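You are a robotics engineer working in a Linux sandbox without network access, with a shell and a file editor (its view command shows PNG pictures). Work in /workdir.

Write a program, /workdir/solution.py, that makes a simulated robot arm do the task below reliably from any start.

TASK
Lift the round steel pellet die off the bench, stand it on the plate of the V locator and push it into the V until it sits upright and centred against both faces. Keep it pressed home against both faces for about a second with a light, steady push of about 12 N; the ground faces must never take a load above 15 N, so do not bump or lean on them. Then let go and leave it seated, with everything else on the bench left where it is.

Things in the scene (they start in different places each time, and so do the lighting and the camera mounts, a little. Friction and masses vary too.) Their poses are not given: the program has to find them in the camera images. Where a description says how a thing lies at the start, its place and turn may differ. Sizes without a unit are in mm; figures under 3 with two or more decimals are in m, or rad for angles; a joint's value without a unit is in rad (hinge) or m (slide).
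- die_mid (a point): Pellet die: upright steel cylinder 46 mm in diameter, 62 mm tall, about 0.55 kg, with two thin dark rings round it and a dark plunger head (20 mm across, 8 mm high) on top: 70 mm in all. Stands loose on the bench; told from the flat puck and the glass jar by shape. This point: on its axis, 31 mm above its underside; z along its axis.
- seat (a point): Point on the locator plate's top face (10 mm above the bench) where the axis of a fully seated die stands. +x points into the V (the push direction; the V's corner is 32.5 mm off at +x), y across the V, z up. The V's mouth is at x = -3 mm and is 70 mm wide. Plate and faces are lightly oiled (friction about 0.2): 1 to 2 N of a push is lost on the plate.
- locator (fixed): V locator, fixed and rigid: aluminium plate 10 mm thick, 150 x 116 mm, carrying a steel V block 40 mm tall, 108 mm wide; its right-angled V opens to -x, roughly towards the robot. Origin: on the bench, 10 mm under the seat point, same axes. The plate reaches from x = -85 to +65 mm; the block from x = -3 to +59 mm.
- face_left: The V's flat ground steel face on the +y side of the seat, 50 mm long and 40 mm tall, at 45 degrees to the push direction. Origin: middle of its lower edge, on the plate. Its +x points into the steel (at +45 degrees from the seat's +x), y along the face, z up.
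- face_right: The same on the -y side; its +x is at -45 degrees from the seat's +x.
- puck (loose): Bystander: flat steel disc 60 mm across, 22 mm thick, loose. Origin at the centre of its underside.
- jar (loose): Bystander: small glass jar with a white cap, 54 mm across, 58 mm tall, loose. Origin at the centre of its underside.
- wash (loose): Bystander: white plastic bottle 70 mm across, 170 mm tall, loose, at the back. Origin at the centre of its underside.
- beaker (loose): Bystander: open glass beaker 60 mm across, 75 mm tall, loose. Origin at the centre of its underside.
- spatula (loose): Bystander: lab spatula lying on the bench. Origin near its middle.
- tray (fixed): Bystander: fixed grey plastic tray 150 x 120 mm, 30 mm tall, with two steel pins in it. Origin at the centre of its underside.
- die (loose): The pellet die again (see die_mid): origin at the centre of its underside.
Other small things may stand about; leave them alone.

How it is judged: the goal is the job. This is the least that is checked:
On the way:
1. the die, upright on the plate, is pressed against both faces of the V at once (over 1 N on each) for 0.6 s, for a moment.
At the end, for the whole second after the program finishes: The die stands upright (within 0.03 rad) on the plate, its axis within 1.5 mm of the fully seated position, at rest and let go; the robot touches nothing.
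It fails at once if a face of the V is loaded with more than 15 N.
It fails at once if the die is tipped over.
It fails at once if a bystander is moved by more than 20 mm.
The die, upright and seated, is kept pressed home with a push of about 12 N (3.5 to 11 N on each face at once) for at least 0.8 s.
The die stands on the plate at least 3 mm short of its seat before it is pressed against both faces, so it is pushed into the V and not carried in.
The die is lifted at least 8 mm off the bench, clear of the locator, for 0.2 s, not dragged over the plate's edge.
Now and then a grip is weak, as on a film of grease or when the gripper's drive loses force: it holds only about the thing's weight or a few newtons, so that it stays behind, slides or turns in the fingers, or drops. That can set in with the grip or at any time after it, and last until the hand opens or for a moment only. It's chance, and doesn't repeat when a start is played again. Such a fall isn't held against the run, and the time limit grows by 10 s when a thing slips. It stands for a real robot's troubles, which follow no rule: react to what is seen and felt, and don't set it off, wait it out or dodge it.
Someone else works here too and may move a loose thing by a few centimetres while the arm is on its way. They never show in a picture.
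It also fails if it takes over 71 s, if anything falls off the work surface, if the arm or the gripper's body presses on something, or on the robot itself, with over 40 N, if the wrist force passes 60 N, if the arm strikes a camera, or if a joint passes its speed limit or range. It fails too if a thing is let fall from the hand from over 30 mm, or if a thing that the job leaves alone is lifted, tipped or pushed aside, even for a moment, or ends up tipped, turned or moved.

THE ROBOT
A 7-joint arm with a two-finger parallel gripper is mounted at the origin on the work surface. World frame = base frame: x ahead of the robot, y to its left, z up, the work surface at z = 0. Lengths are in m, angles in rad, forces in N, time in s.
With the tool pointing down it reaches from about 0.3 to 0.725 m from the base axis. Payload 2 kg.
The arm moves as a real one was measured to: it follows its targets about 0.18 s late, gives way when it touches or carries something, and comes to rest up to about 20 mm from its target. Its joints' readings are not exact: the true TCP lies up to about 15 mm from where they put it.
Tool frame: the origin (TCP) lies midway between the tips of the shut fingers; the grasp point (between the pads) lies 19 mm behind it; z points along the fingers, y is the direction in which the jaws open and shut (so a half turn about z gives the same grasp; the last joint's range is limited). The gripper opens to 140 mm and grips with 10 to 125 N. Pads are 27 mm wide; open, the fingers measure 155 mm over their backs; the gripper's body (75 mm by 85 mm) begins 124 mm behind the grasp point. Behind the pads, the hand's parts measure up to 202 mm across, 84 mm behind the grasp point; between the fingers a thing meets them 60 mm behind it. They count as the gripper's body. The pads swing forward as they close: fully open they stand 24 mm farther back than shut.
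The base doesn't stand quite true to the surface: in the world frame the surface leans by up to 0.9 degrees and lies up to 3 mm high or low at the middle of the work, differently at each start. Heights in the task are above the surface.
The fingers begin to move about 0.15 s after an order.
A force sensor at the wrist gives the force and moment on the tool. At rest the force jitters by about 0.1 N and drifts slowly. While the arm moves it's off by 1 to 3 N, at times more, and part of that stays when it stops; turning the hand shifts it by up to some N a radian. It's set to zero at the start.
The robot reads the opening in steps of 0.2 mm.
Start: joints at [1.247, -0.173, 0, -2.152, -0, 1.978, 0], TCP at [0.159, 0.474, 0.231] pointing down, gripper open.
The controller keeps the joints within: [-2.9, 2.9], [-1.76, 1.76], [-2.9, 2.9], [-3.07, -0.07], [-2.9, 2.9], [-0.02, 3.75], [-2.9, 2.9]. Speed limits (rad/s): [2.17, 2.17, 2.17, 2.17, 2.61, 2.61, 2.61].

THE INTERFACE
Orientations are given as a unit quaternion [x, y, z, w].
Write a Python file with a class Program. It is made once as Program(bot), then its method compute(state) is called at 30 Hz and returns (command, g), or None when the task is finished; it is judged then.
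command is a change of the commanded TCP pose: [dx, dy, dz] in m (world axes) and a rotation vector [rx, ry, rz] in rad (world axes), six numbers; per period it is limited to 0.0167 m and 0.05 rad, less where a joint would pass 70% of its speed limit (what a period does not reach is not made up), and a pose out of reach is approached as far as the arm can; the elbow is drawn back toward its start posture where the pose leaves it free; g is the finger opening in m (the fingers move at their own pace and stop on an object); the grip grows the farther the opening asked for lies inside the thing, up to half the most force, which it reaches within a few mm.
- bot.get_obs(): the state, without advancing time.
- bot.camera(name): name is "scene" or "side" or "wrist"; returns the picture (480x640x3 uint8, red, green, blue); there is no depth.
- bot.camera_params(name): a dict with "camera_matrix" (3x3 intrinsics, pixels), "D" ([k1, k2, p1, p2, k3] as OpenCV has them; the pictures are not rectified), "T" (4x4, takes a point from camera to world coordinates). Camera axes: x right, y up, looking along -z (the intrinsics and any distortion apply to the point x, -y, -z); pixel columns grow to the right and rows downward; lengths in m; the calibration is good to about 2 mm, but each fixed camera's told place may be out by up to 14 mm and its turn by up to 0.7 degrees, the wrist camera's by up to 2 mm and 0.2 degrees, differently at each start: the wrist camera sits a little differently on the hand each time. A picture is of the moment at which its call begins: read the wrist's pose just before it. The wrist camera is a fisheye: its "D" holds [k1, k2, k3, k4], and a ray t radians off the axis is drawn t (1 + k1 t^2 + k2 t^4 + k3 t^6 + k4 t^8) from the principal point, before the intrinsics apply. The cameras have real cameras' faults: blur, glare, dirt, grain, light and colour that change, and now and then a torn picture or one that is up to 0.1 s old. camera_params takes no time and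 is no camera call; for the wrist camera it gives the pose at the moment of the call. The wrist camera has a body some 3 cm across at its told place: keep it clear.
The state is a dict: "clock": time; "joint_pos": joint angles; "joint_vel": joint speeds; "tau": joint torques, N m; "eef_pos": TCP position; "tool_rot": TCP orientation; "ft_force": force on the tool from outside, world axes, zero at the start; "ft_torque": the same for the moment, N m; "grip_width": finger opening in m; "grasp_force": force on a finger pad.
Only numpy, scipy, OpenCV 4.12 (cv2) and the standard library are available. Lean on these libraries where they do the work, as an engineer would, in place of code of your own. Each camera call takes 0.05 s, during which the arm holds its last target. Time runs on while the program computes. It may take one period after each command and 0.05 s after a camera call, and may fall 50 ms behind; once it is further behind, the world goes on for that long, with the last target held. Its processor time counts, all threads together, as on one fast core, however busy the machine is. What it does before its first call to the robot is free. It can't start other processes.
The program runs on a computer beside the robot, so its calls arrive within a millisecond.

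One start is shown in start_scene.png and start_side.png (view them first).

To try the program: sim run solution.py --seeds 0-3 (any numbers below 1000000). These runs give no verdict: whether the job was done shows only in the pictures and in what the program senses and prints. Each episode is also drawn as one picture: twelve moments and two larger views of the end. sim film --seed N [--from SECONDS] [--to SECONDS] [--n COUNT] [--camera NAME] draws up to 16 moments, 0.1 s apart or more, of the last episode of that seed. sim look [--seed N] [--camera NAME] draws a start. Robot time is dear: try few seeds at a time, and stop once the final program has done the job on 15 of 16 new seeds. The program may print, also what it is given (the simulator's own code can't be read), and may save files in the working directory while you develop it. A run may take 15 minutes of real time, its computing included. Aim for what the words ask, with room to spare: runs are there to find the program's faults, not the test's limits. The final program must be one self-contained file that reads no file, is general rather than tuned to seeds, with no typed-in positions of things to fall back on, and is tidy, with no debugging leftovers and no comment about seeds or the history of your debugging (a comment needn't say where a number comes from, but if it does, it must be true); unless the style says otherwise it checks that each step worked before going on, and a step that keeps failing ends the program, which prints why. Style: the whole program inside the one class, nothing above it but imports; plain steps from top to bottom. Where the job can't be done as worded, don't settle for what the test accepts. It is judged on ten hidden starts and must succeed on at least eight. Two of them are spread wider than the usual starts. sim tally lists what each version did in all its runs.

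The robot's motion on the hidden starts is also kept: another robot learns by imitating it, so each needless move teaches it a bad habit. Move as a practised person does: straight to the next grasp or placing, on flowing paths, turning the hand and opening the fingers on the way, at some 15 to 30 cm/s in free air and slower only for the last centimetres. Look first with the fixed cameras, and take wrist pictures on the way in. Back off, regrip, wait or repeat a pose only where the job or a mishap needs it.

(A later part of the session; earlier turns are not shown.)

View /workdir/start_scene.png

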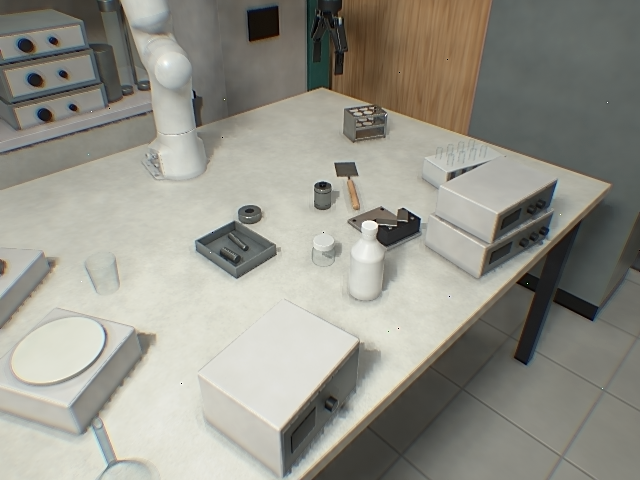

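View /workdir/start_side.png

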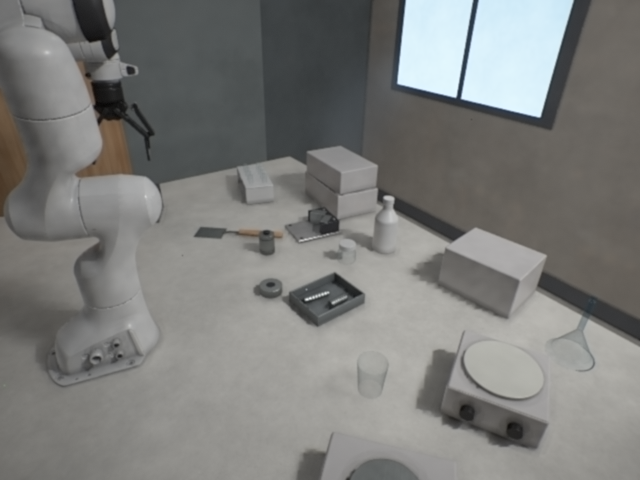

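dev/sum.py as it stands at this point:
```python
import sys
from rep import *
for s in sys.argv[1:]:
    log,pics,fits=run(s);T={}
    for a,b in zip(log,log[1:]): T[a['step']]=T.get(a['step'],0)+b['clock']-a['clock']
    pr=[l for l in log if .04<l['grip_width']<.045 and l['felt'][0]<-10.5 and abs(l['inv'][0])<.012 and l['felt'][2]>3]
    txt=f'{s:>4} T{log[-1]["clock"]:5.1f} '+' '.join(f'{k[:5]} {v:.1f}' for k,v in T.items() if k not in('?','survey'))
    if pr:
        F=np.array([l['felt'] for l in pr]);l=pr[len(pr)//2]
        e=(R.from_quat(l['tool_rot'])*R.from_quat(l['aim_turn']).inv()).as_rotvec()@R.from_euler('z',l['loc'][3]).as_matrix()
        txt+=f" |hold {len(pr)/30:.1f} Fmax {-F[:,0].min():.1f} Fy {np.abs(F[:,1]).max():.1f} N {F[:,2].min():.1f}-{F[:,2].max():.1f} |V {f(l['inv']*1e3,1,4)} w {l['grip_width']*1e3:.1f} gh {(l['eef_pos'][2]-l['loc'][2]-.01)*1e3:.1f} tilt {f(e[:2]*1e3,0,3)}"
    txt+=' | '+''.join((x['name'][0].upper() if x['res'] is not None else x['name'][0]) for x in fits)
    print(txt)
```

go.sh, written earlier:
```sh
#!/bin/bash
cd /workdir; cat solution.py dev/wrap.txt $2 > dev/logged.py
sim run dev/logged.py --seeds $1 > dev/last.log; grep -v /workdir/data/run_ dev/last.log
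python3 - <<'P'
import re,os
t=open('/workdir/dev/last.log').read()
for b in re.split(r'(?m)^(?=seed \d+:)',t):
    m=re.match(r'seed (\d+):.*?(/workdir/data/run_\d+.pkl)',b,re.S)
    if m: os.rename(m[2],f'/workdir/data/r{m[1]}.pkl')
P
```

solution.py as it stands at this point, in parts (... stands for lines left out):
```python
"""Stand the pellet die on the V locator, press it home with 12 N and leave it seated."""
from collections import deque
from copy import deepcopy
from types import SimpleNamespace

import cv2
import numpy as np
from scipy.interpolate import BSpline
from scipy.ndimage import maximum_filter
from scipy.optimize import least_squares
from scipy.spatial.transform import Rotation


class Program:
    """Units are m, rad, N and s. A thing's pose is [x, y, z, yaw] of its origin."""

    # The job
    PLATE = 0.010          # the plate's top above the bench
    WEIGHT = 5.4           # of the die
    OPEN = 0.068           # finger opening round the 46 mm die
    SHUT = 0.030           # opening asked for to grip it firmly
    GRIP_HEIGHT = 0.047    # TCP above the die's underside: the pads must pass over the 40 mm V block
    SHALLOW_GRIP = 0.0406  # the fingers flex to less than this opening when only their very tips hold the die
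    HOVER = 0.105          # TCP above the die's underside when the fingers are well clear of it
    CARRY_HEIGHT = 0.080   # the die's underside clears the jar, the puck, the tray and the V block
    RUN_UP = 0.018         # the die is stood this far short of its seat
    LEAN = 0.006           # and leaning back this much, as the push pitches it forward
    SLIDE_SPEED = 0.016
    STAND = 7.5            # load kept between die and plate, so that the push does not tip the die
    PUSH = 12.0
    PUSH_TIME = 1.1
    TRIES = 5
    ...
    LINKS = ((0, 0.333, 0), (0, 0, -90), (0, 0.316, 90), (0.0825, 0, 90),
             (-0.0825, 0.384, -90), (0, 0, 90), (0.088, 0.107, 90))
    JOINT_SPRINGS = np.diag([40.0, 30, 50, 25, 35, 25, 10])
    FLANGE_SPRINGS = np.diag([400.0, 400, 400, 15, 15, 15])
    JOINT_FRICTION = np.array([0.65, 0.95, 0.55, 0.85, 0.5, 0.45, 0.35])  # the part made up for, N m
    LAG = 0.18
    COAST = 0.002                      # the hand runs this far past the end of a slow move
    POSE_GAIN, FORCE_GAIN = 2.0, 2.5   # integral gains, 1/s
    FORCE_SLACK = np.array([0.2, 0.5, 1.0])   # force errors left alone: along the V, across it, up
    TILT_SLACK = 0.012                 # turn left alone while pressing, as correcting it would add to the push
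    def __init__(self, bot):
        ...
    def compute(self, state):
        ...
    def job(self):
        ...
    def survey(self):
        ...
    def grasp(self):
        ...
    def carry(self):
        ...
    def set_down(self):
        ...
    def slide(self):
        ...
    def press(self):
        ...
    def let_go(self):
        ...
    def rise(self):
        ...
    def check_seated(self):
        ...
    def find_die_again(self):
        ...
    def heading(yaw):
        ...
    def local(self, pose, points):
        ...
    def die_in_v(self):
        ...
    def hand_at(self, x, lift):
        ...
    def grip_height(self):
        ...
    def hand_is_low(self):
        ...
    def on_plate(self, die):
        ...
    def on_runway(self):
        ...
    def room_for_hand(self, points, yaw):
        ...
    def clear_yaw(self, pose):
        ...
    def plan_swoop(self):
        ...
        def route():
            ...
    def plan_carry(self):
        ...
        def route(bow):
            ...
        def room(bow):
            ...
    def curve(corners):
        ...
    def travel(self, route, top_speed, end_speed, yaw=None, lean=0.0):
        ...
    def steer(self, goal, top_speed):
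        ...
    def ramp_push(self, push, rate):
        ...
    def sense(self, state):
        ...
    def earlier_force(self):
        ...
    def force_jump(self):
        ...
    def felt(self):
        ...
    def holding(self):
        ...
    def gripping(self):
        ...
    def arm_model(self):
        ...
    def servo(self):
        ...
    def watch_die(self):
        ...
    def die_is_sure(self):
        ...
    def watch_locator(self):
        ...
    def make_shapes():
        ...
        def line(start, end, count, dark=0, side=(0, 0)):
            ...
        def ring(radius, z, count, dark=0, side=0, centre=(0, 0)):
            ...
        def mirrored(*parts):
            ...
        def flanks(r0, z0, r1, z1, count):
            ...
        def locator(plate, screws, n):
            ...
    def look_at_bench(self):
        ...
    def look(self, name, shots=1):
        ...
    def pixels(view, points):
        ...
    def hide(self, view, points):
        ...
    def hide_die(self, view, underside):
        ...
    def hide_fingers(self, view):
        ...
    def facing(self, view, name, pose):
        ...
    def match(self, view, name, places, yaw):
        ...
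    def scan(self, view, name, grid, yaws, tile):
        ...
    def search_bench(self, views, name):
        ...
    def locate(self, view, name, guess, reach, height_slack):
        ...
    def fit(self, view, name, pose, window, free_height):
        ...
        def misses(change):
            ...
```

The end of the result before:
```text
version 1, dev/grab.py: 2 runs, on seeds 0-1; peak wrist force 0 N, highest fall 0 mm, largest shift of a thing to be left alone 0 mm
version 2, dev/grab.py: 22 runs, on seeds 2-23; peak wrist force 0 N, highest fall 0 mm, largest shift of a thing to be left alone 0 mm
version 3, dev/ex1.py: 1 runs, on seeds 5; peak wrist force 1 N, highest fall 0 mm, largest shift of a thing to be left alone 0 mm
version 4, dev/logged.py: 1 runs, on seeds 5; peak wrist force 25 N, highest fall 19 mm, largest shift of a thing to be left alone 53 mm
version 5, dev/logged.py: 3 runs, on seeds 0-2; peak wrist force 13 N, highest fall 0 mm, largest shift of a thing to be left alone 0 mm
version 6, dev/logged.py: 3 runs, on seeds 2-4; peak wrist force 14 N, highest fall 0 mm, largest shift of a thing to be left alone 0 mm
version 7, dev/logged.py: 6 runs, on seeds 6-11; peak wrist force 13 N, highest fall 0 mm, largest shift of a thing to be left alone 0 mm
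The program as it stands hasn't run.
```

```bash
cd /workdir; sed -n 325,540p solution.py
```

```bash
cd /workdir; python3 - <<'P'
s=open('solution.py').read()
s=s.replace('"""Stand the pellet die on the V locator, press it home with 12 N and leave it seated."""\n','')
s=s.replace('    """Units are m, rad, N and s. A thing\'s pose is [x, y, z, yaw] of its origin."""','    """Stand the pellet die on the V locator, press it home with 12 N and leave it seated.\n\n    Units are m, rad, N and s. A thing\'s pose is [x, y, z, yaw] of its origin."""')
open('solution.py','w').write(s)
P
head -20 solution.py; cd dev; ./go.sh 14-16; python3 sum.py 14 15 16
```

```text
        x, y, _ = self.die_in_v()
        return bool(self.locator_fixes) and -0.06 < x < 0.005 and abs(y) < 0.006 + 0.3 * abs(x)

    def room_for_hand(self, points, yaw):
        """Least gap, seen from above, between the bottle and the hand with its TCP at the points. The bottle
        is taken to be both where the fixed cameras put it and as far off that as the die proved to be."""
        gaps = []
        for bottle in (self.bottle, self.bottle + self.die - self.die_at_survey):
            x, y, _ = np.atleast_2d(self.local(np.r_[bottle[:3], yaw], points)).T
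            gaps.append(np.hypot(x, np.maximum(np.abs(y) - 0.055, 0)).min() - 0.055)
        return min(gaps)

    def clear_yaw(self, pose):
        """The hand's yaw nearest to the V's that keeps it off the bottle when it is over the pose."""
        yaws = self.locator[3] + np.array(sorted(np.linspace(-1.2, 1.2, 13), key=abs))
        return max(yaws, key=lambda yaw: min(self.room_for_hand(pose[:3], yaw), 0.02))

    def plan_swoop(self):
        """A curve from here that comes down on the die from above."""
        start = self.aim.copy()

        def route():
            end = self.die[:3] + [0, 0, self.HOVER]
            return [start, end + [0, 0, min(0.4 * np.linalg.norm((end - start)[:2]), 0.11)], end]

        return route

    def plan_carry(self):
        """An arch from here to just above the plate, bowed towards the robot if the bottle is near."""
        start = self.aim.copy()

        def route(bow):
            top = self.hand_at(-self.RUN_UP - 0.005, self.CARRY_HEIGHT - self.PLATE)
            up = np.r_[start[:2], top[2]]
            shoulder = (top - up) * 0.1 / max(np.linalg.norm(top - up), 0.25)
            side = bow * self.heading(self.locator[3])[:, 0]
            return [start, up, up + shoulder - side, top - shoulder - side, top, self.hand_at(-self.RUN_UP, 0.02)]

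        def room(bow):
            return min(self.room_for_hand(self.curve(route(bow))[20:-20], self.locator[3]), 0.035)

        best = max((0, 0.02, 0.04, 0.07, 0.1), key=room)
        return lambda: route(best)

    @staticmethod
    def curve(corners):
        """Points on the smooth path that starts and ends with the corners and rounds the others."""
        degree = min(2, len(corners) - 1)
        knots = np.r_[[0] * degree, np.linspace(0, 1, len(corners) - degree + 1), [1] * degree]
        return BSpline(knots, np.array(corners), degree)(np.linspace(0, 1, 81))

    # ------------------------------------------------------------------ moving and feeling
    # The steps move the aim, which is where the hand should be; servo() makes the arm's target from it.

    def travel(self, route, top_speed, end_speed, yaw=None, lean=0.0):
        """Lead the aim along a route whose corners may shift on the way; yields the distance left."""
        first_turn = self.aim_turn
        last_turn = first_turn if yaw is None else Rotation.from_euler("xyz", [np.pi, -lean, yaw])
        swing = (last_turn * first_turn.inv()).as_rotvec()
        corners, done = np.array(route()), 0.0
        while done < 1:
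            corners += (np.array(route()) - corners) * min(self.dt / 0.2, 1)
            path = self.curve(corners)
            run = np.r_[0, np.cumsum(np.linalg.norm(np.diff(path, axis=0), axis=1))]
            left = (1 - done) * run[-1]
            self.speed = min(self.speed + 0.5 * self.dt, top_speed, np.sqrt(end_speed ** 2 + 0.3 * left))
            rate = min(self.speed / run[-1], 0.9 / max(np.linalg.norm(swing), 1e-6))
            done = min(done + rate * self.dt, 1)
            self.aim = np.array([np.interp(done * run[-1], run, axis) for axis in path.T])
            share = min(done / 0.85, 1)
            self.aim_turn = Rotation.from_rotvec(swing * share ** 2 * (3 - 2 * share)) * first_turn
            yield left

    def steer(self, goal, top_speed):
        """Move the aim one period towards a near goal."""
        frame = self.heading(self.locator[3])
        velocity = np.clip(4 * (goal - self.aim) @ frame, -top_speed, top_speed) * ~self.soft
        self.aim = self.aim + frame @ velocity * self.dt
        self.speed = 0.0

    def ramp_push(self, push, rate):
        """Bring the wanted push one period nearer to a value; most of the change is fed forward."""
        change = np.clip(push + self.wanted[0], -rate * self.dt, rate * self.dt)
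        self.wanted[0] -= change
        self.effort[0] += 0.7 * change

    def sense(self, state):
        self.tcp, self.turn = np.array(state["eef_pos"]), Rotation.from_quat(state["tool_rot"])
        if self.state is None:
            self.aim, self.aim_turn = self.tcp.copy(), self.turn
            self.target, self.target_turn = self.tcp.copy(), self.turn
            self.opening, self.now = state["grip_width"], state["clock"]
        self.dt = min(state["clock"] - self.now, 0.12)
        self.state, self.now = state, state["clock"]
        self.forces.append(np.array(state["ft_force"]))

    def earlier_force(self):
        """The wrist force of about a third of a second ago."""
        return np.median(list(self.forces)[:8], axis=0)

    def force_jump(self):
        return np.linalg.norm(self.forces[-1] - self.earlier_force())

    def felt(self):
        """Force of the locator on the held die, in the locator's axes."""
        return (np.mean(list(self.forces)[-2:], axis=0) - self.hanging) @ self.heading(self.locator[3])

    def holding(self):
        return 0.036 < self.state["grip_width"] < 0.05

    def gripping(self):
        return self.holding() and self.state["grasp_force"] > 30

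    def arm_model(self):
        """The arm's 6x6 stiffness at the TCP and the matrix that takes a TCP motion to the joints' motion."""
        frame, axes, origins = np.eye(4), [], []
        for (a, d, alpha), q in zip(self.LINKS, self.state["joint_pos"]):
            c, s, ca, sa = np.cos(q), np.sin(q), np.cos(np.radians(alpha)), np.sin(np.radians(alpha))
            frame = frame @ [[c, -s, 0, a], [s * ca, c * ca, -sa, -sa * d], [s * sa, c * sa, ca, ca * d], [0, 0, 0, 1]]
            axes.append(frame[:3, 2])
            origins.append(frame[:3, 3])
        flange, tcp = (np.c_[np.cross(axes, point - np.array(origins)), axes].T for point in (origins[-1], self.tcp))
        joints = self.JOINT_SPRINGS + flange.T @ self.FLANGE_SPRINGS @ flange
        return np.linalg.inv(tcp @ np.linalg.solve(joints, tcp.T)), np.linalg.pinv(tcp)

    def servo(self):
        """Offset the arm's target from the aim so that its springs give the wrench that is needed."""
        stiffness, to_joints = self.arm_model()
        frame = self.heading(self.locator[3])
        soft = frame @ np.diag(self.soft) @ frame.T
        firm = np.eye(6)
        firm[:3, :3] -= soft

        # Along the soft axes the aim follows the hand.
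        self.aim = self.aim + soft @ (self.tcp - self.aim) * min(self.dt / 0.15, 1)
        self.past_aims.append(np.r_[self.now, self.aim, self.aim_turn.as_quat()])
        past = np.array(self.past_aims)

        # Joint friction is made up for in the direction in which the aim leads each joint.
        before = past[-min(len(past), 2)]
        led = np.r_[self.aim - before[1:4], (self.aim_turn * Rotation.from_quat(before[4:]).inv()).as_rotvec()]
        self.rubbing = np.clip(self.rubbing + to_joints @ firm @ led / 0.001, -1, 1)

        # Along the firm axes the miss of the pose that is due is integrated, less so at speed.
        due = np.array([np.interp(self.now - self.LAG, past[:, 0], column) for column in past.T[1:]])
        miss = np.r_[due[:3] - self.tcp, (Rotation.from_quat(due[3:]) * self.turn.inv()).as_rotvec()]
        if self.soft.all():
            miss[3:] -= np.clip(miss[3:], -self.TILT_SLACK, self.TILT_SLACK)
        haste = np.linalg.norm(self.aim - due[:3]) / self.LAG / 0.2
        self.trim += self.POSE_GAIN / (1 + haste ** 2) * firm @ stiffness @ firm @ miss * self.dt

        # Along the soft axes the miss of the force that is due is integrated.
        if self.soft.any():
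            self.past_wanted.append(self.wanted.copy())
            excess = self.felt() - self.past_wanted[0]
            excess -= np.clip(excess, -self.FORCE_SLACK, self.FORCE_SLACK)
            self.trim[:3] += self.FORCE_GAIN * soft @ frame @ excess * self.dt
        self.trim = np.clip(self.trim, [-20] * 3 + [-7] * 3, [20] * 3 + [7] * 3)

        wrench = self.trim + to_joints.T @ (self.JOINT_FRICTION * self.rubbing) + np.r_[frame @ self.effort, 0, 0, 0]
        offset = np.linalg.solve(stiffness, wrench)
        move = self.aim + offset[:3] - self.target
        twist = (Rotation.from_rotvec(offset[3:]) * self.aim_turn * self.target_turn.inv()).as_rotvec()
        move *= 0.016 / max(np.linalg.norm(move), 0.016)
        twist *= 0.045 / max(np.linalg.norm(twist), 0.045)
        self.target = self.target + move
        self.target_turn = Rotation.from_rotvec(twist) * self.target_turn
        return np.r_[move, twist]

    # ------------------------------------------------------------------ seeing

    def watch_die(self):
        """Now and then, update the die's pose from a wrist picture."""
        if self.now - self.last_look < 0.22:
            return
        die = self.locate(self.look("wrist"), "die", self.die, 0.06 if len(self.die_fixes) > 1 else 0.09, 0.026)
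        if die is not None:
            self.die_fixes.append(die)
            fixes = np.array(self.die_fixes)
            self.die = self.on_plate(np.r_[np.median(fixes[-3:, :2], axis=0), np.median(fixes[-5:, 2]), 0])

    def die_is_sure(self):
        """Whether the last two sightings of the die agree."""
        return len(self.die_fixes) > 1 and np.linalg.norm((self.die_fixes[-1] - self.die_fixes[-2])[:2]) < 0.005

    def watch_locator(self):
        """Now and then, update the locator's pose from a wrist picture."""
        if self.now - self.last_look < 0.22:
            return
        view = self.look("wrist")
        self.hide_die(view, self.tcp + self.turn.apply(self.in_hand))
        locator = self.locate(view, "locator", self.locator, 0.018 if len(self.locator_fixes) > 1 else 0.045, 0.026)
        if locator is not None:
            self.locator_fixes.append(locator)
            self.locator = np.median(self.locator_fixes[-3:], axis=0)

    @staticmethod
    def make_shapes():
        """Edge models, drawn in mm. A row is a point on an edge (3), the edge's direction (3), the side
        from which it shows (3; zero: any) and which side of it is the darker (1: left, -1: right, 0: either)."""
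        def line(start, end, count, dark=0, side=(0, 0)):
            start, end = np.array(start, float), np.array(end, float)
            points = start + (np.arange(count)[:, None] + 0.5) / count * (end - start)
            return np.c_[points, np.tile([*(end - start) / np.linalg.norm(end - start), *side, 0, dark], (count, 1))]

        def ring(radius, z, count, dark=0, side=0, centre=(0, 0)):
            angle = (np.arange(count) + 0.5) / count * 2 * np.pi
            c, s, zero = np.cos(angle), np.sin(angle), np.zeros(count)
            return np.c_[centre[0] + radius * c, centre[1] + radius * s, zero + z, -s, c, zero,
                         side * c, side * s, zero, zero + dark]

        def mirrored(*parts):
            half = np.vstack(parts)
            return np.r_[half, half * [1, -1, 1, -1, 1, -1, 1, -1, 1, 1]]

        def flanks(r0, z0, r1, z1, count):
```

```text
from collections import deque
from copy import deepcopy
from types import SimpleNamespace

import cv2
import numpy as np
from scipy.interpolate import BSpline
from scipy.ndimage import maximum_filter
from scipy.optimize import least_squares
from scipy.spatial.transform import Rotation


class Program:
    """Stand the pellet die on the V locator, press it home with 12 N and leave it seated.

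    Units are m, rad, N and s. A thing's pose is [x, y, z, yaw] of its origin."""

    # The job
    PLATE = 0.010          # the plate's top above the bench
    WEIGHT = 5.4           # of the die
seed 14: ran (15.24 s, 0.26 s of it while the program computed)
  peaks (forces smoothed over 0.04 s; joint_speed as a share of its limit): {'wrist_N': 12.84, 'joint_speed': 0.28}
  printed:
    seat [-1.9 -0.2]
    Done: the die is seated.
seed 15: ran (16.61 s, 0.19 s of it while the program computed)
  peaks (forces smoothed over 0.04 s; joint_speed as a share of its limit): {'wrist_N': 9.19, 'joint_speed': 0.28}
  printed:
    Try 1: the die slipped out of the fingers
    Try 2: the fingers did not reach far enough down the die
    Try 3: the fingers did not reach far enough down the die
    Try 4: the fingers did not reach far enough down the die
    Try 5: the fingers did not reach far enough down the die
    Stopped: too many failed tries
seed 16: ran (14.82 s, 0.23 s of it while the program computed)
  peaks (forces smoothed over 0.04 s; joint_speed as a share of its limit): {'wrist_N': 11.88, 'joint_speed': 0.32}; upsets: ['die was moved 20 mm at 2.3 s']
  printed:
    seat [-0.8  0.6]
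    Done: the die is seated.
seed 14 drawn, picture: /workdir/pics/film_41_14.png
seed 15 drawn, picture: /workdir/pics/film_41_15.png
seed 16 drawn, picture: /workdir/pics/film_41_16.png
3 run
  14 T 13.9 grasp 4.8 carry 2.8 set_d 0.8 slide 1.0 press 2.7 let_g 0.3 rise 0.9 |hold 1.4 Fmax 12.8 Fy 0.7 N 8.2-10.1 |V -0.1  1.2 12.4 w 41.2 gh 51.9 tilt  -7  -0 | DDDDDDDDDDDDLlLLLLLLLD
  15 T 15.3 grasp 12.5 carry 0.4 let_g 1.5 find_ 0.4 | dddddDDDDDDDDDDDDDDDDDDDDDDDDDD
  16 T 13.5 grasp 4.4 carry 2.2 set_d 0.7 slide 1.5 press 2.8 let_g 0.3 rise 0.9 |hold 1.4 Fmax 12.0 Fy 0.5 N 7.8-8.4 |V  2.0  0.9 10.7 w 41.3 gh 50.6 tilt   1   7 | DDDDddDDDDDDlLLLLLLLLD
```

View /workdir/pics/film_41_15.png

```bash
cd /workdir/dev; cat rep.py; python3 rep.py 15 6
```

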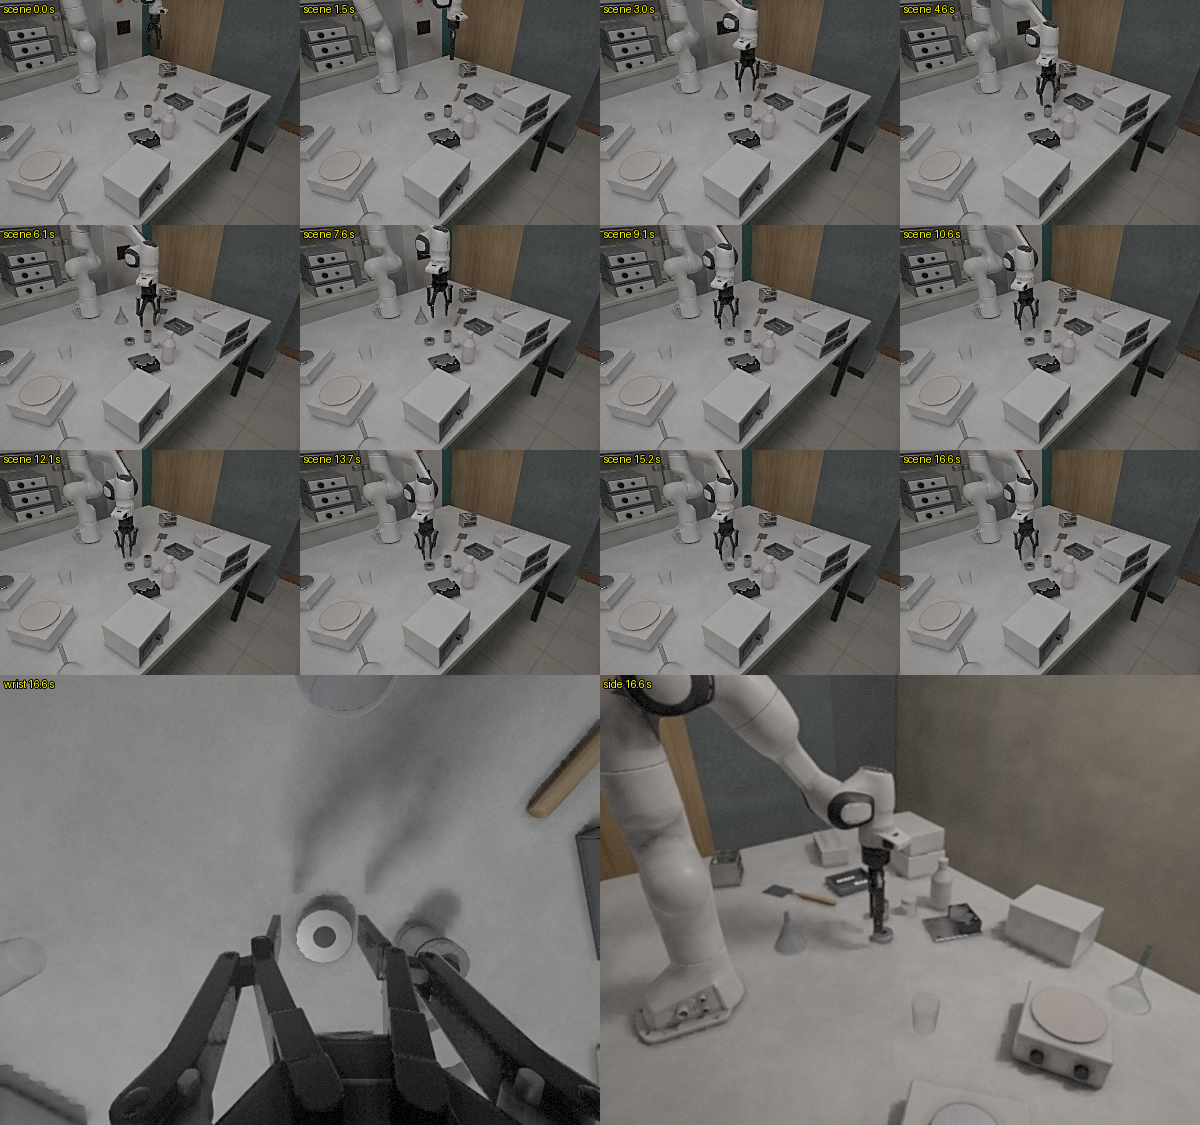

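```text
import sys
from common import *
from scipy.spatial.transform import Rotation as R
def run(s):
    L=[[],[],[]];f=open(f'/workdir/data/r{s}.pkl','rb')
    while True:
        try:
            for a,b in zip(L,pickle.load(f)): a+=b
        except EOFError: return L
def f(v,n=1,w=6): return ' '.join(f'{x:{w}.{n}f}' for x in v)
if __name__=='__main__':
    log,pics,fits=run(sys.argv[1]);k=int(sys.argv[2]);t0=float(sys.argv[3]) if len(sys.argv)>3 else 0
    for l in log[::k]:
        if l['clock']<t0: continue
        e=(R.from_quat(l['tool_rot'])*R.from_quat(l['aim_turn']).inv()).as_rotvec()
        print(f"{l['clock']:5.2f} {l['step'][:7]:7s}",f(l['eef_pos']*1e3),'|e',f((l['eef_pos']-l['aim'])*1e3,1,5),'|r',f(e*1e3,0,3),'|F',f(l['felt'],1,5),'|V',f(l['inv']*1e3),'|I',f(l['trim'],1,4),f"|g {l['grip_width']*1e3:.1f} {l['grasp_force']:.0f}")
    for x in fits: print(f"{x['t']:.2f} {x['pic']} {x['name']}",None if x['res'] is None else f(x['res']*1e3))
    print('cpu',np.sort([l['cpu'] for l in log])[::-1][:12].round(3),np.median([l['cpu'] for l in log]))
 0.00 survey   158.8  473.2  229.6 |e   0.0   0.0   0.0 |r   0   0   0 |F   0.0   0.0   0.0 |V    0.0    0.0    0.0 |I  0.0  0.0  0.0  0.0  0.0  0.0 |g 140.0 0
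 0.69 grasp    160.3  471.8  228.4 |e -14.9  18.2  -0.5 |r  -0   1  10 |F   0.0   0.0   0.0 |V    0.0    0.0    0.0 |I  0.7 -1.7 -0.2  0.5  0.2  0.0 |g 137.7 0
 0.89 grasp    175.3  456.8  223.9 |e -25.7  34.1  -3.5 |r  -5   5  59 |F   0.0   0.0   0.0 |V    0.0    0.0    0.0 |I  0.8 -2.8  0.2  0.8  0.1  0.1 |g 88.4 0
 1.09 grasp    204.3  426.1  223.4 |e -32.2  45.7  -1.6 |r  -6   6 158 |F   0.0   0.0   0.0 |V    0.0    0.0    0.0 |I  0.6 -3.9  0.4  1.2  0.0  0.1 |g 68.0 0
 1.29 grasp    242.0  382.0  223.5 |e -30.3  44.5   1.9 |r  -3   7 244 |F   0.0   0.0   0.0 |V    0.0    0.0    0.0 |I  0.1 -4.9  0.4  1.5 -0.2  0.0 |g 68.0 0
 1.49 grasp    278.2  335.5  221.3 |e -30.0  40.8   4.0 |r   2   5 288 |F   0.0   0.0   0.0 |V    0.0    0.0    0.0 |I -0.4 -5.3  0.4  1.6 -0.4 -0.1 |g 68.0 0
 1.74 grasp    317.3  283.6  215.9 |e -35.5  42.3   5.7 |r   7   3 341 |F   0.0   0.0   0.0 |V    0.0    0.0    0.0 |I -0.8 -5.3  0.4  1.5 -0.6 -0.4 |g 68.0 0
 1.99 grasp    359.0  230.2  209.4 |e -37.9  41.7   9.1 |r  12  -4 379 |F   0.0   0.0   0.0 |V    0.0    0.0    0.0 |I -0.5 -5.1  0.4  1.3 -0.6 -0.9 |g 68.0 0
 2.24 grasp    400.5  176.2  198.1 |e -35.8  34.7  10.2 |r  18 -13 311 |F   0.0   0.0   0.0 |V    0.0    0.0    0.0 |I  0.6 -4.1  0.5  0.7 -0.3 -1.7 |g 68.0 0
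 2.49 grasp    440.8  127.9  186.4 |e -28.1  25.4  13.6 |r   8 -12 127 |F   0.0   0.0   0.0 |V    0.0    0.0    0.0 |I  2.3 -2.8  0.7  0.1  0.3 -2.4 |g 68.0 0
 2.74 grasp    474.6   86.6  170.6 |e -19.4  14.2  16.2 |r  -6 -11 -49 |F   0.0   0.0   0.0 |V    0.0    0.0    0.0 |I  4.1 -2.0  0.5  0.1  1.1 -2.3 |g 68.0 0
 2.99 grasp    498.7   62.0  151.0 |e -21.1  10.1  21.6 |r  -3  -6 -99 |F   0.0   0.0   0.0 |V    0.0    0.0    0.0 |I  5.7 -1.8  0.1  0.3  1.7 -1.7 |g 68.0 0
 3.24 grasp    523.4   44.6  126.5 |e  -6.3   0.2  20.9 |r  -1  -6 -79 |F   0.0   0.0   0.0 |V    0.0    0.0    0.0 |I  7.8 -1.8 -0.8  0.7  2.5 -0.9 |g 68.0 0
 3.49 grasp    532.7   36.4   97.2 |e   2.1  -8.0   3.0 |r  -6  -1 -49 |F   0.0   0.0   0.0 |V    0.0    0.0    0.0 |I  8.0 -1.0 -0.7  0.9  2.6 -0.3 |g 68.0 0
 3.74 grasp    533.6   41.1   87.2 |e   6.2  -5.4  -3.9 |r  -8   2 -21 |F   0.0   0.0   0.0 |V    0.0    0.0    0.0 |I  6.5 -0.5  1.1  0.9  2.4  0.1 |g 68.0 0
 3.99 grasp    533.1   51.0   89.1 |e   7.9   3.3  -4.8 |r  -4  -1  -4 |F   0.0   0.0   0.0 |V    0.0    0.0    0.0 |I  3.8 -1.3  2.0  1.3  1.6  0.2 |g 68.0 0
 4.24 grasp    529.6   52.2   93.3 |e   5.3   3.8   4.3 |r   3  -2  -4 |F   0.0   0.0   0.0 |V    0.0    0.0    0.0 |I  1.2 -2.6  2.8  1.5  0.8  0.3 |g 68.0 0
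 4.49 grasp    525.3   49.4   89.2 |e   1.5   0.8  17.5 |r   4   1  -0 |F   0.0   0.0   0.0 |V    0.0    0.0    0.0 |I -0.0 -2.9  2.4  1.4  0.4  0.3 |g 68.0 0
 4.74 grasp    521.6   47.3   72.8 |e  -2.2  -1.4  10.2 |r   1  -0   3 |F   0.0   0.0   0.0 |V    0.0    0.0    0.0 |I  0.6 -2.6  0.6  1.3  0.4  0.3 |g 68.0 0
 4.99 grasp    521.5   46.5   59.6 |e  -2.7  -2.1   0.1 |r  -4   2   4 |F   0.0   0.0   0.0 |V    0.0    0.0    0.0 |I  1.6 -2.2  0.3  1.3  0.7  0.2 |g 68.0 0
 5.19 grasp    522.2   46.9   56.5 |e  -2.2  -1.7  -2.2 |r  -3   2   3 |F   0.1  -0.1   5.7 |V    0.0    0.0    0.0 |I  2.2 -1.9  0.9  1.4  0.9  0.2 |g 65.7 0
 5.39 carry    524.7   48.1   57.6 |e   0.3  -0.5  -4.1 |r   2  -5   1 |F  -1.4  -0.4  12.6 |V -197.2  105.0    8.7 |I  2.7 -1.8  1.4  1.3  1.2  0.2 |g 41.2 65
 5.59 carry    525.0   48.1   59.8 |e   0.4   0.5 -23.6 |r   3  -2  -5 |F  -0.6  -1.0   2.4 |V -197.2  105.2   10.9 |I  2.9 -1.5  1.9  1.1  1.4  0.2 |g 43.8 22
 5.79 let_go   530.4   48.5   83.6 |e   5.3   3.5 -17.9 |r   7  -4 -13 |F   0.2   0.3   4.9 |V -192.4  108.0   34.7 |I  2.1 -1.4  2.8  0.9  1.3  0.1 |g 29.9 0
 5.99 find_di  528.4   45.4  106.0 |e   3.4   0.4   4.4 |r   9  -3  -8 |F  -0.4   0.1   5.9 |V -192.9  104.5   57.0 |I  0.7 -1.3  3.1  0.6  0.9  0.2 |g 64.9 0
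 6.24 grasp    526.8   44.6  107.7 |e   1.7  -0.4  -8.5 |r   5  -0  -3 |F  -0.1   0.2   5.9 |V -194.1  102.8   58.7 |I -0.1 -0.8  1.4  0.2  0.4  0.2 |g 68.0 0
 6.44 grasp    523.6   45.4  110.7 |e  -1.4   0.5 -25.7 |r   2   7   4 |F   0.0  -0.4   4.5 |V -197.6  101.9   61.8 |I -0.5 -0.6  1.8  0.1  0.3  0.2 |g 68.0 0
 6.64 grasp    523.0   46.3  130.0 |e  -2.0   1.3 -20.5 |r   2   7   9 |F  -0.2   0.1   5.0 |V -198.5  102.4   81.1 |I -0.6 -0.7  3.6 -0.1  0.4  0.1 |g 68.0 0
 6.84 grasp    523.7   46.2  151.3 |e  -1.3   1.2  -6.9 |r   4   0   9 |F  -0.5   0.1   5.7 |V -197.6  102.9  102.4 |I -0.4 -0.7  4.4 -0.2  0.5  0.0 |g 68.0 0
 7.09 grasp    524.0   45.7  162.9 |e   4.9   7.4   2.1 |r   3  -4   6 |F  -0.3   0.0   5.9 |V -196.9  102.6  114.0 |I  0.4 -0.6  3.8 -0.3  0.7 -0.1 |g 68.0 0
 7.34 grasp    519.2   35.3  161.6 |e  23.3  23.2  -4.3 |r  -3   0   2 |F  -0.1   0.1   5.4 |V -196.8   90.8  112.7 |I -0.1 -0.9  3.3 -0.2  0.5 -0.1 |g 68.0 0
 7.59 grasp    499.6    7.3  164.8 |e  25.3  19.7  -0.2 |r  -6   1  -3 |F  -0.3  -0.7   5.1 |V -202.3   56.9  115.8 |I -3.3 -2.0  3.6  0.1 -0.5  0.0 |g 68.0 0
 7.84 grasp    472.3  -19.3  166.6 |e   9.1   6.3  16.5 |r  -3   2  -8 |F   0.3  -1.6   6.3 |V -215.4   21.3  117.7 |I -5.8 -2.2  2.9  0.3 -1.3  0.1 |g 68.0 0
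 8.09 grasp    458.2  -29.2  150.7 |e  -1.7   0.9  12.9 |r   1   0  -7 |F  -0.8  -0.1   6.0 |V -223.8    6.3  101.8 |I -5.0 -1.7  0.8  0.2 -1.4  0.2 |g 68.0 0
 8.34 grasp    452.4  -31.1  136.1 |e  -3.0   4.1   2.5 |r   1  -1  -1 |F  -0.8  -0.2   4.6 |V -228.1    2.2   87.1 |I -2.2 -1.5  0.2  0.2 -0.6  0.2 |g 68.0 0
 8.59 grasp    451.1  -36.3  130.0 |e  -0.8   1.8  13.9 |r   1  -4  -0 |F  -0.4  -0.2   5.6 |V -226.9   -3.1   81.0 |I  0.3 -1.6  0.3  0.3  0.2  0.2 |g 68.0 0
 8.84 grasp    450.6  -40.5  113.1 |e   0.8  -1.0  14.2 |r  -2  -3  -0 |F  -0.4  -0.3   4.8 |V -225.5   -7.2   64.2 |I  1.3 -1.4 -0.5  0.3  0.5  0.2 |g 68.0 0
 9.09 grasp    448.7  -42.2   94.2 |e  -0.1  -1.7   4.4 |r  -5   2   1 |F   0.2   0.1   5.1 |V -226.6   -9.7   45.3 |I  1.6 -1.0 -0.6  0.4  0.5  0.2 |g 68.0 0
 9.29 grasp    447.9  -42.8   86.3 |e  -0.7  -1.9  -0.8 |r  -6   4   2 |F   0.3   0.1   5.4 |V -227.1  -10.8   37.3 |I  1.6 -0.8  0.0  0.5  0.5  0.2 |g 68.0 0
 9.49 grasp    447.8  -42.5   84.2 |e  -0.6  -1.5  -1.6 |r  -4   3   2 |F  -0.1  -0.0   5.4 |V -227.3  -10.4   35.3 |I  1.5 -0.6  0.8  0.6  0.6  0.2 |g 58.1 0
 9.69 grasp    448.3  -42.0   84.4 |e  -0.1  -0.9  -1.0 |r  -2   1   1 |F  -0.1   0.0   5.3 |V -227.1   -9.7   35.4 |I  1.4 -0.5  1.3  0.7  0.6  0.2 |g 29.9 0
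 9.89 grasp    448.5  -41.6   84.5 |e   0.1  -0.4  -0.7 |r  -1   1   0 |F  -0.1   0.1   5.5 |V -227.1   -9.1   35.5 |I  1.3 -0.5  1.6  0.7  0.5  0.2 |g 29.9 0
10.09 grasp    448.5  -41.4   84.5 |e   0.2  -0.2  -0.5 |r  -1   1   0 |F   0.0   0.2   5.7 |V -227.1   -8.9   35.6 |I  1.1 -0.4  1.8  0.7  0.5  0.2 |g 29.9 0
10.29 let_go   448.6  -41.3   84.5 |e   0.2  -0.1  -0.5 |r  -0   0  -0 |F   0.1   0.3   5.6 |V -227.1   -8.8   35.6 |I  1.0 -0.4  1.9  0.7  0.5  0.2 |g 32.4 0
10.54 grasp    448.6  -41.3   84.6 |e   0.5  -0.0   7.0 |r  -0   0  -0 |F  -0.1   0.1   5.7 |V -227.1   -8.7   35.6 |I  0.8 -0.4  2.1  0.7  0.4  0.2 |g 68.0 0
10.79 grasp    448.4  -40.7   79.2 |e   0.7   0.5   8.5 |r   1  -4   1 |F   0.3   0.1   5.7 |V -227.4   -8.2   30.3 |I  1.0 -0.4  1.2  0.7  0.4  0.2 |g 68.0 0
11.04 grasp    446.8  -40.5   70.0 |e  -0.6   0.5   1.7 |r   0  -1   1 |F  -0.1   0.4   5.1 |V -229.0   -8.8   21.1 |I  1.6 -0.6  0.5  0.8  0.6  0.2 |g 68.0 0
11.24 grasp    446.9  -40.6   67.1 |e  -0.5   0.4  -0.4 |r  -0   1   1 |F   0.0   0.0   5.6 |V -229.0   -8.9   18.1 |I  1.8 -0.7  0.7  0.8  0.6  0.2 |g 68.0 0
11.44 grasp    447.1  -40.5   66.5 |e  -0.2   0.4  -0.6 |r  -0   1   1 |F   0.1  -0.3   5.2 |V -228.8   -8.7   17.5 |I  1.8 -0.8  1.0  0.8  0.7  0.2 |g 33.2 0
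11.64 grasp    447.2  -40.6   66.5 |e  -0.1   0.3  -0.4 |r  -0   0   1 |F   0.1  -0.3   5.5 |V -228.6   -8.8   17.6 |I  1.8 -0.9  1.2  0.9  0.7  0.2 |g 29.9 0
11.84 grasp    447.2  -40.8   66.5 |e  -0.1   0.2  -0.3 |r  -0   0   0 |F   0.1  -0.3   5.4 |V -228.6   -8.9   17.6 |I  1.8 -1.0  1.3  0.9  0.7  0.2 |g 29.9 0
12.04 let_go   447.2  -40.8   66.5 |e  -0.1   0.1  -0.2 |r  -0   0   0 |F   0.1  -0.3   5.4 |V -228.5   -8.9   17.6 |I  1.8 -1.0  1.4  0.9  0.7  0.2 |g 29.9 0
12.24 find_di  447.2  -40.9   66.5 |e  -0.1   0.1  -0.2 |r   0   0   0 |F   0.1  -0.4   5.5 |V -228.5   -9.0   17.6 |I  1.8 -1.0  1.5  0.9  0.7  0.2 |g 64.9 0
12.49 grasp    447.7  -40.8   65.9 |e  -0.0   0.1   7.0 |r   0  -2   0 |F  -0.0  -0.2   5.7 |V -228.0   -8.6   17.0 |I  1.9 -1.1  1.4  0.9  0.7  0.2 |g 68.0 0
12.74 grasp    448.0  -40.5   59.3 |e  -0.0   0.4   3.4 |r   0  -1   1 |F   0.4   0.2   5.2 |V -227.9   -8.2   10.4 |I  2.2 -1.1  0.5  0.9  0.8  0.2 |g 68.0 0
12.94 grasp    448.0  -40.6   54.8 |e  -0.1   0.3  -0.3 |r  -0   1   1 |F   0.1   0.1   4.9 |V -228.0   -8.4    5.8 |I  2.2 -1.2  0.5  0.9  0.8  0.2 |g 68.0 0
13.14 grasp    448.0  -40.8   53.5 |e  -0.1   0.1  -1.2 |r  -1   1   1 |F   0.0  -0.0   5.2 |V -227.9   -8.6    4.5 |I  2.0 -1.3  0.9  1.0  0.7  0.2 |g 49.8 0
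13.34 grasp    448.1  -40.9   53.5 |e  -0.0   0.0  -1.0 |r  -0   1   0 |F   0.2  -0.1   5.5 |V -227.7   -8.6    4.6 |I  1.8 -1.3  1.2  1.0  0.7  0.2 |g 29.9 0
13.54 grasp    448.2  -40.9   53.5 |e   0.0  -0.0  -0.9 |r  -0   1  -0 |F   0.1   0.2   5.4 |V -227.7   -8.6    4.6 |I  1.7 -1.3  1.5  1.0  0.7  0.2 |g 29.9 0
13.74 let_go   448.2  -40.9   53.5 |e   0.0  -0.0  -0.9 |r  -0   1  -0 |F   0.1   0.0   5.3 |V -227.7   -8.6    4.6 |I  1.5 -1.3  1.8  1.0  0.7  0.2 |g 29.9 0
13.94 let_go   448.2  -40.9   53.5 |e   0.1  -0.0  -0.9 |r  -0   1  -0 |F  -0.1   0.1   5.3 |V -227.6   -8.6    4.6 |I  1.4 -1.3  2.0  1.0  0.6  0.2 |g 40.0 0
14.19 grasp    448.2  -40.9   53.5 |e   0.2  -0.1  -0.1 |r   0   1  -0 |F  -0.0  -0.0   5.4 |V -227.6   -8.6    4.6 |I  1.2 -1.3  2.4  1.0  0.6  0.2 |g 68.0 0
14.39 grasp    448.4  -40.6   53.6 |e   0.5   0.1   0.4 |r   0   0   0 |F   0.1   0.2   5.1 |V -227.6   -8.2    4.6 |I  1.1 -1.3  2.5  1.0  0.5  0.2 |g 41.5 0
14.59 grasp    448.6  -40.3   53.6 |e   0.6   0.4   0.6 |r   0  -0   1 |F  -0.1   0.1   5.3 |V -227.6   -7.8    4.7 |I  0.9 -1.4  2.4  1.0  0.5  0.2 |g 29.9 0
14.79 grasp    448.5  -40.3   53.5 |e   0.6   0.3   0.7 |r   0  -0   1 |F   0.1  -0.1   5.2 |V -227.6   -7.9    4.6 |I  0.7 -1.4  2.2  1.0  0.4  0.2 |g 29.9 0
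14.99 let_go   448.3  -40.5   53.3 |e   0.4   0.2   0.4 |r   0  -0   0 |F   0.2   0.1   5.3 |V -227.7   -8.2    4.3 |I  0.6 -1.5  2.1  1.0  0.3  0.2 |g 29.9 0
15.19 let_go   448.0  -40.6   53.0 |e   0.1   0.1   0.1 |r  -0  -0  -0 |F   0.0   0.1   5.2 |V -227.9   -8.3    4.1 |I  0.5 -1.5  2.1  1.0  0.3  0.2 |g 56.6 0
1.56 6 die None
1.81 7 die None
2.06 8 die None
2.31 9 die None
2.56 10 die None
2.81 11 die  531.5   43.5   -5.4    0.0
3.06 12 die  530.7   44.6   -7.1    0.0
3.31 13 die  525.0   48.1    6.2    0.0
3.56 14 die  524.0   48.3    9.2    0.0
3.81 15 die  521.7   49.1   14.0    0.0
4.06 16 die  523.8   48.7    9.0    0.0
4.31 17 die  523.6   48.6    9.2    0.0
4.56 18 die  528.3   47.7   -1.4    0.0
4.81 19 die  524.5   49.0    7.1    0.0
6.03 20 die  464.8  -22.4   28.7    0.0
6.97 21 die  464.3  -23.6   42.5    0.0
7.22 22 die  464.2  -23.9   40.3    0.0
7.47 23 die  461.9  -27.7   41.4    0.0
7.72 24 die  456.4  -34.7   41.9    0.0
7.97 25 die  451.2  -39.2   41.6    0.0
8.22 26 die  449.6  -39.8   37.4    0.0
8.47 27 die  448.4  -40.4   36.0    0.0
8.72 28 die  448.4  -41.3   32.4    0.0
8.97 29 die  447.9  -41.2   29.8    0.0
10.43 30 die  447.8  -41.3   24.7    0.0
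10.68 31 die  446.7  -40.8   27.2    0.0
10.93 32 die  447.3  -40.9   21.0    0.0
12.24 33 die  447.9  -40.9   20.1    0.0
12.49 34 die  448.4  -40.9   18.7    0.0
14.04 35 die  447.9  -40.7   17.8    0.0
15.22 36 die  448.1  -40.7   16.8    0.0
cpu [0.99  0.292 0.2   0.192 0.159 0.155 0.145 0.14  0.125 0.122 0.12  0.115] 0.0012157629999993702
```

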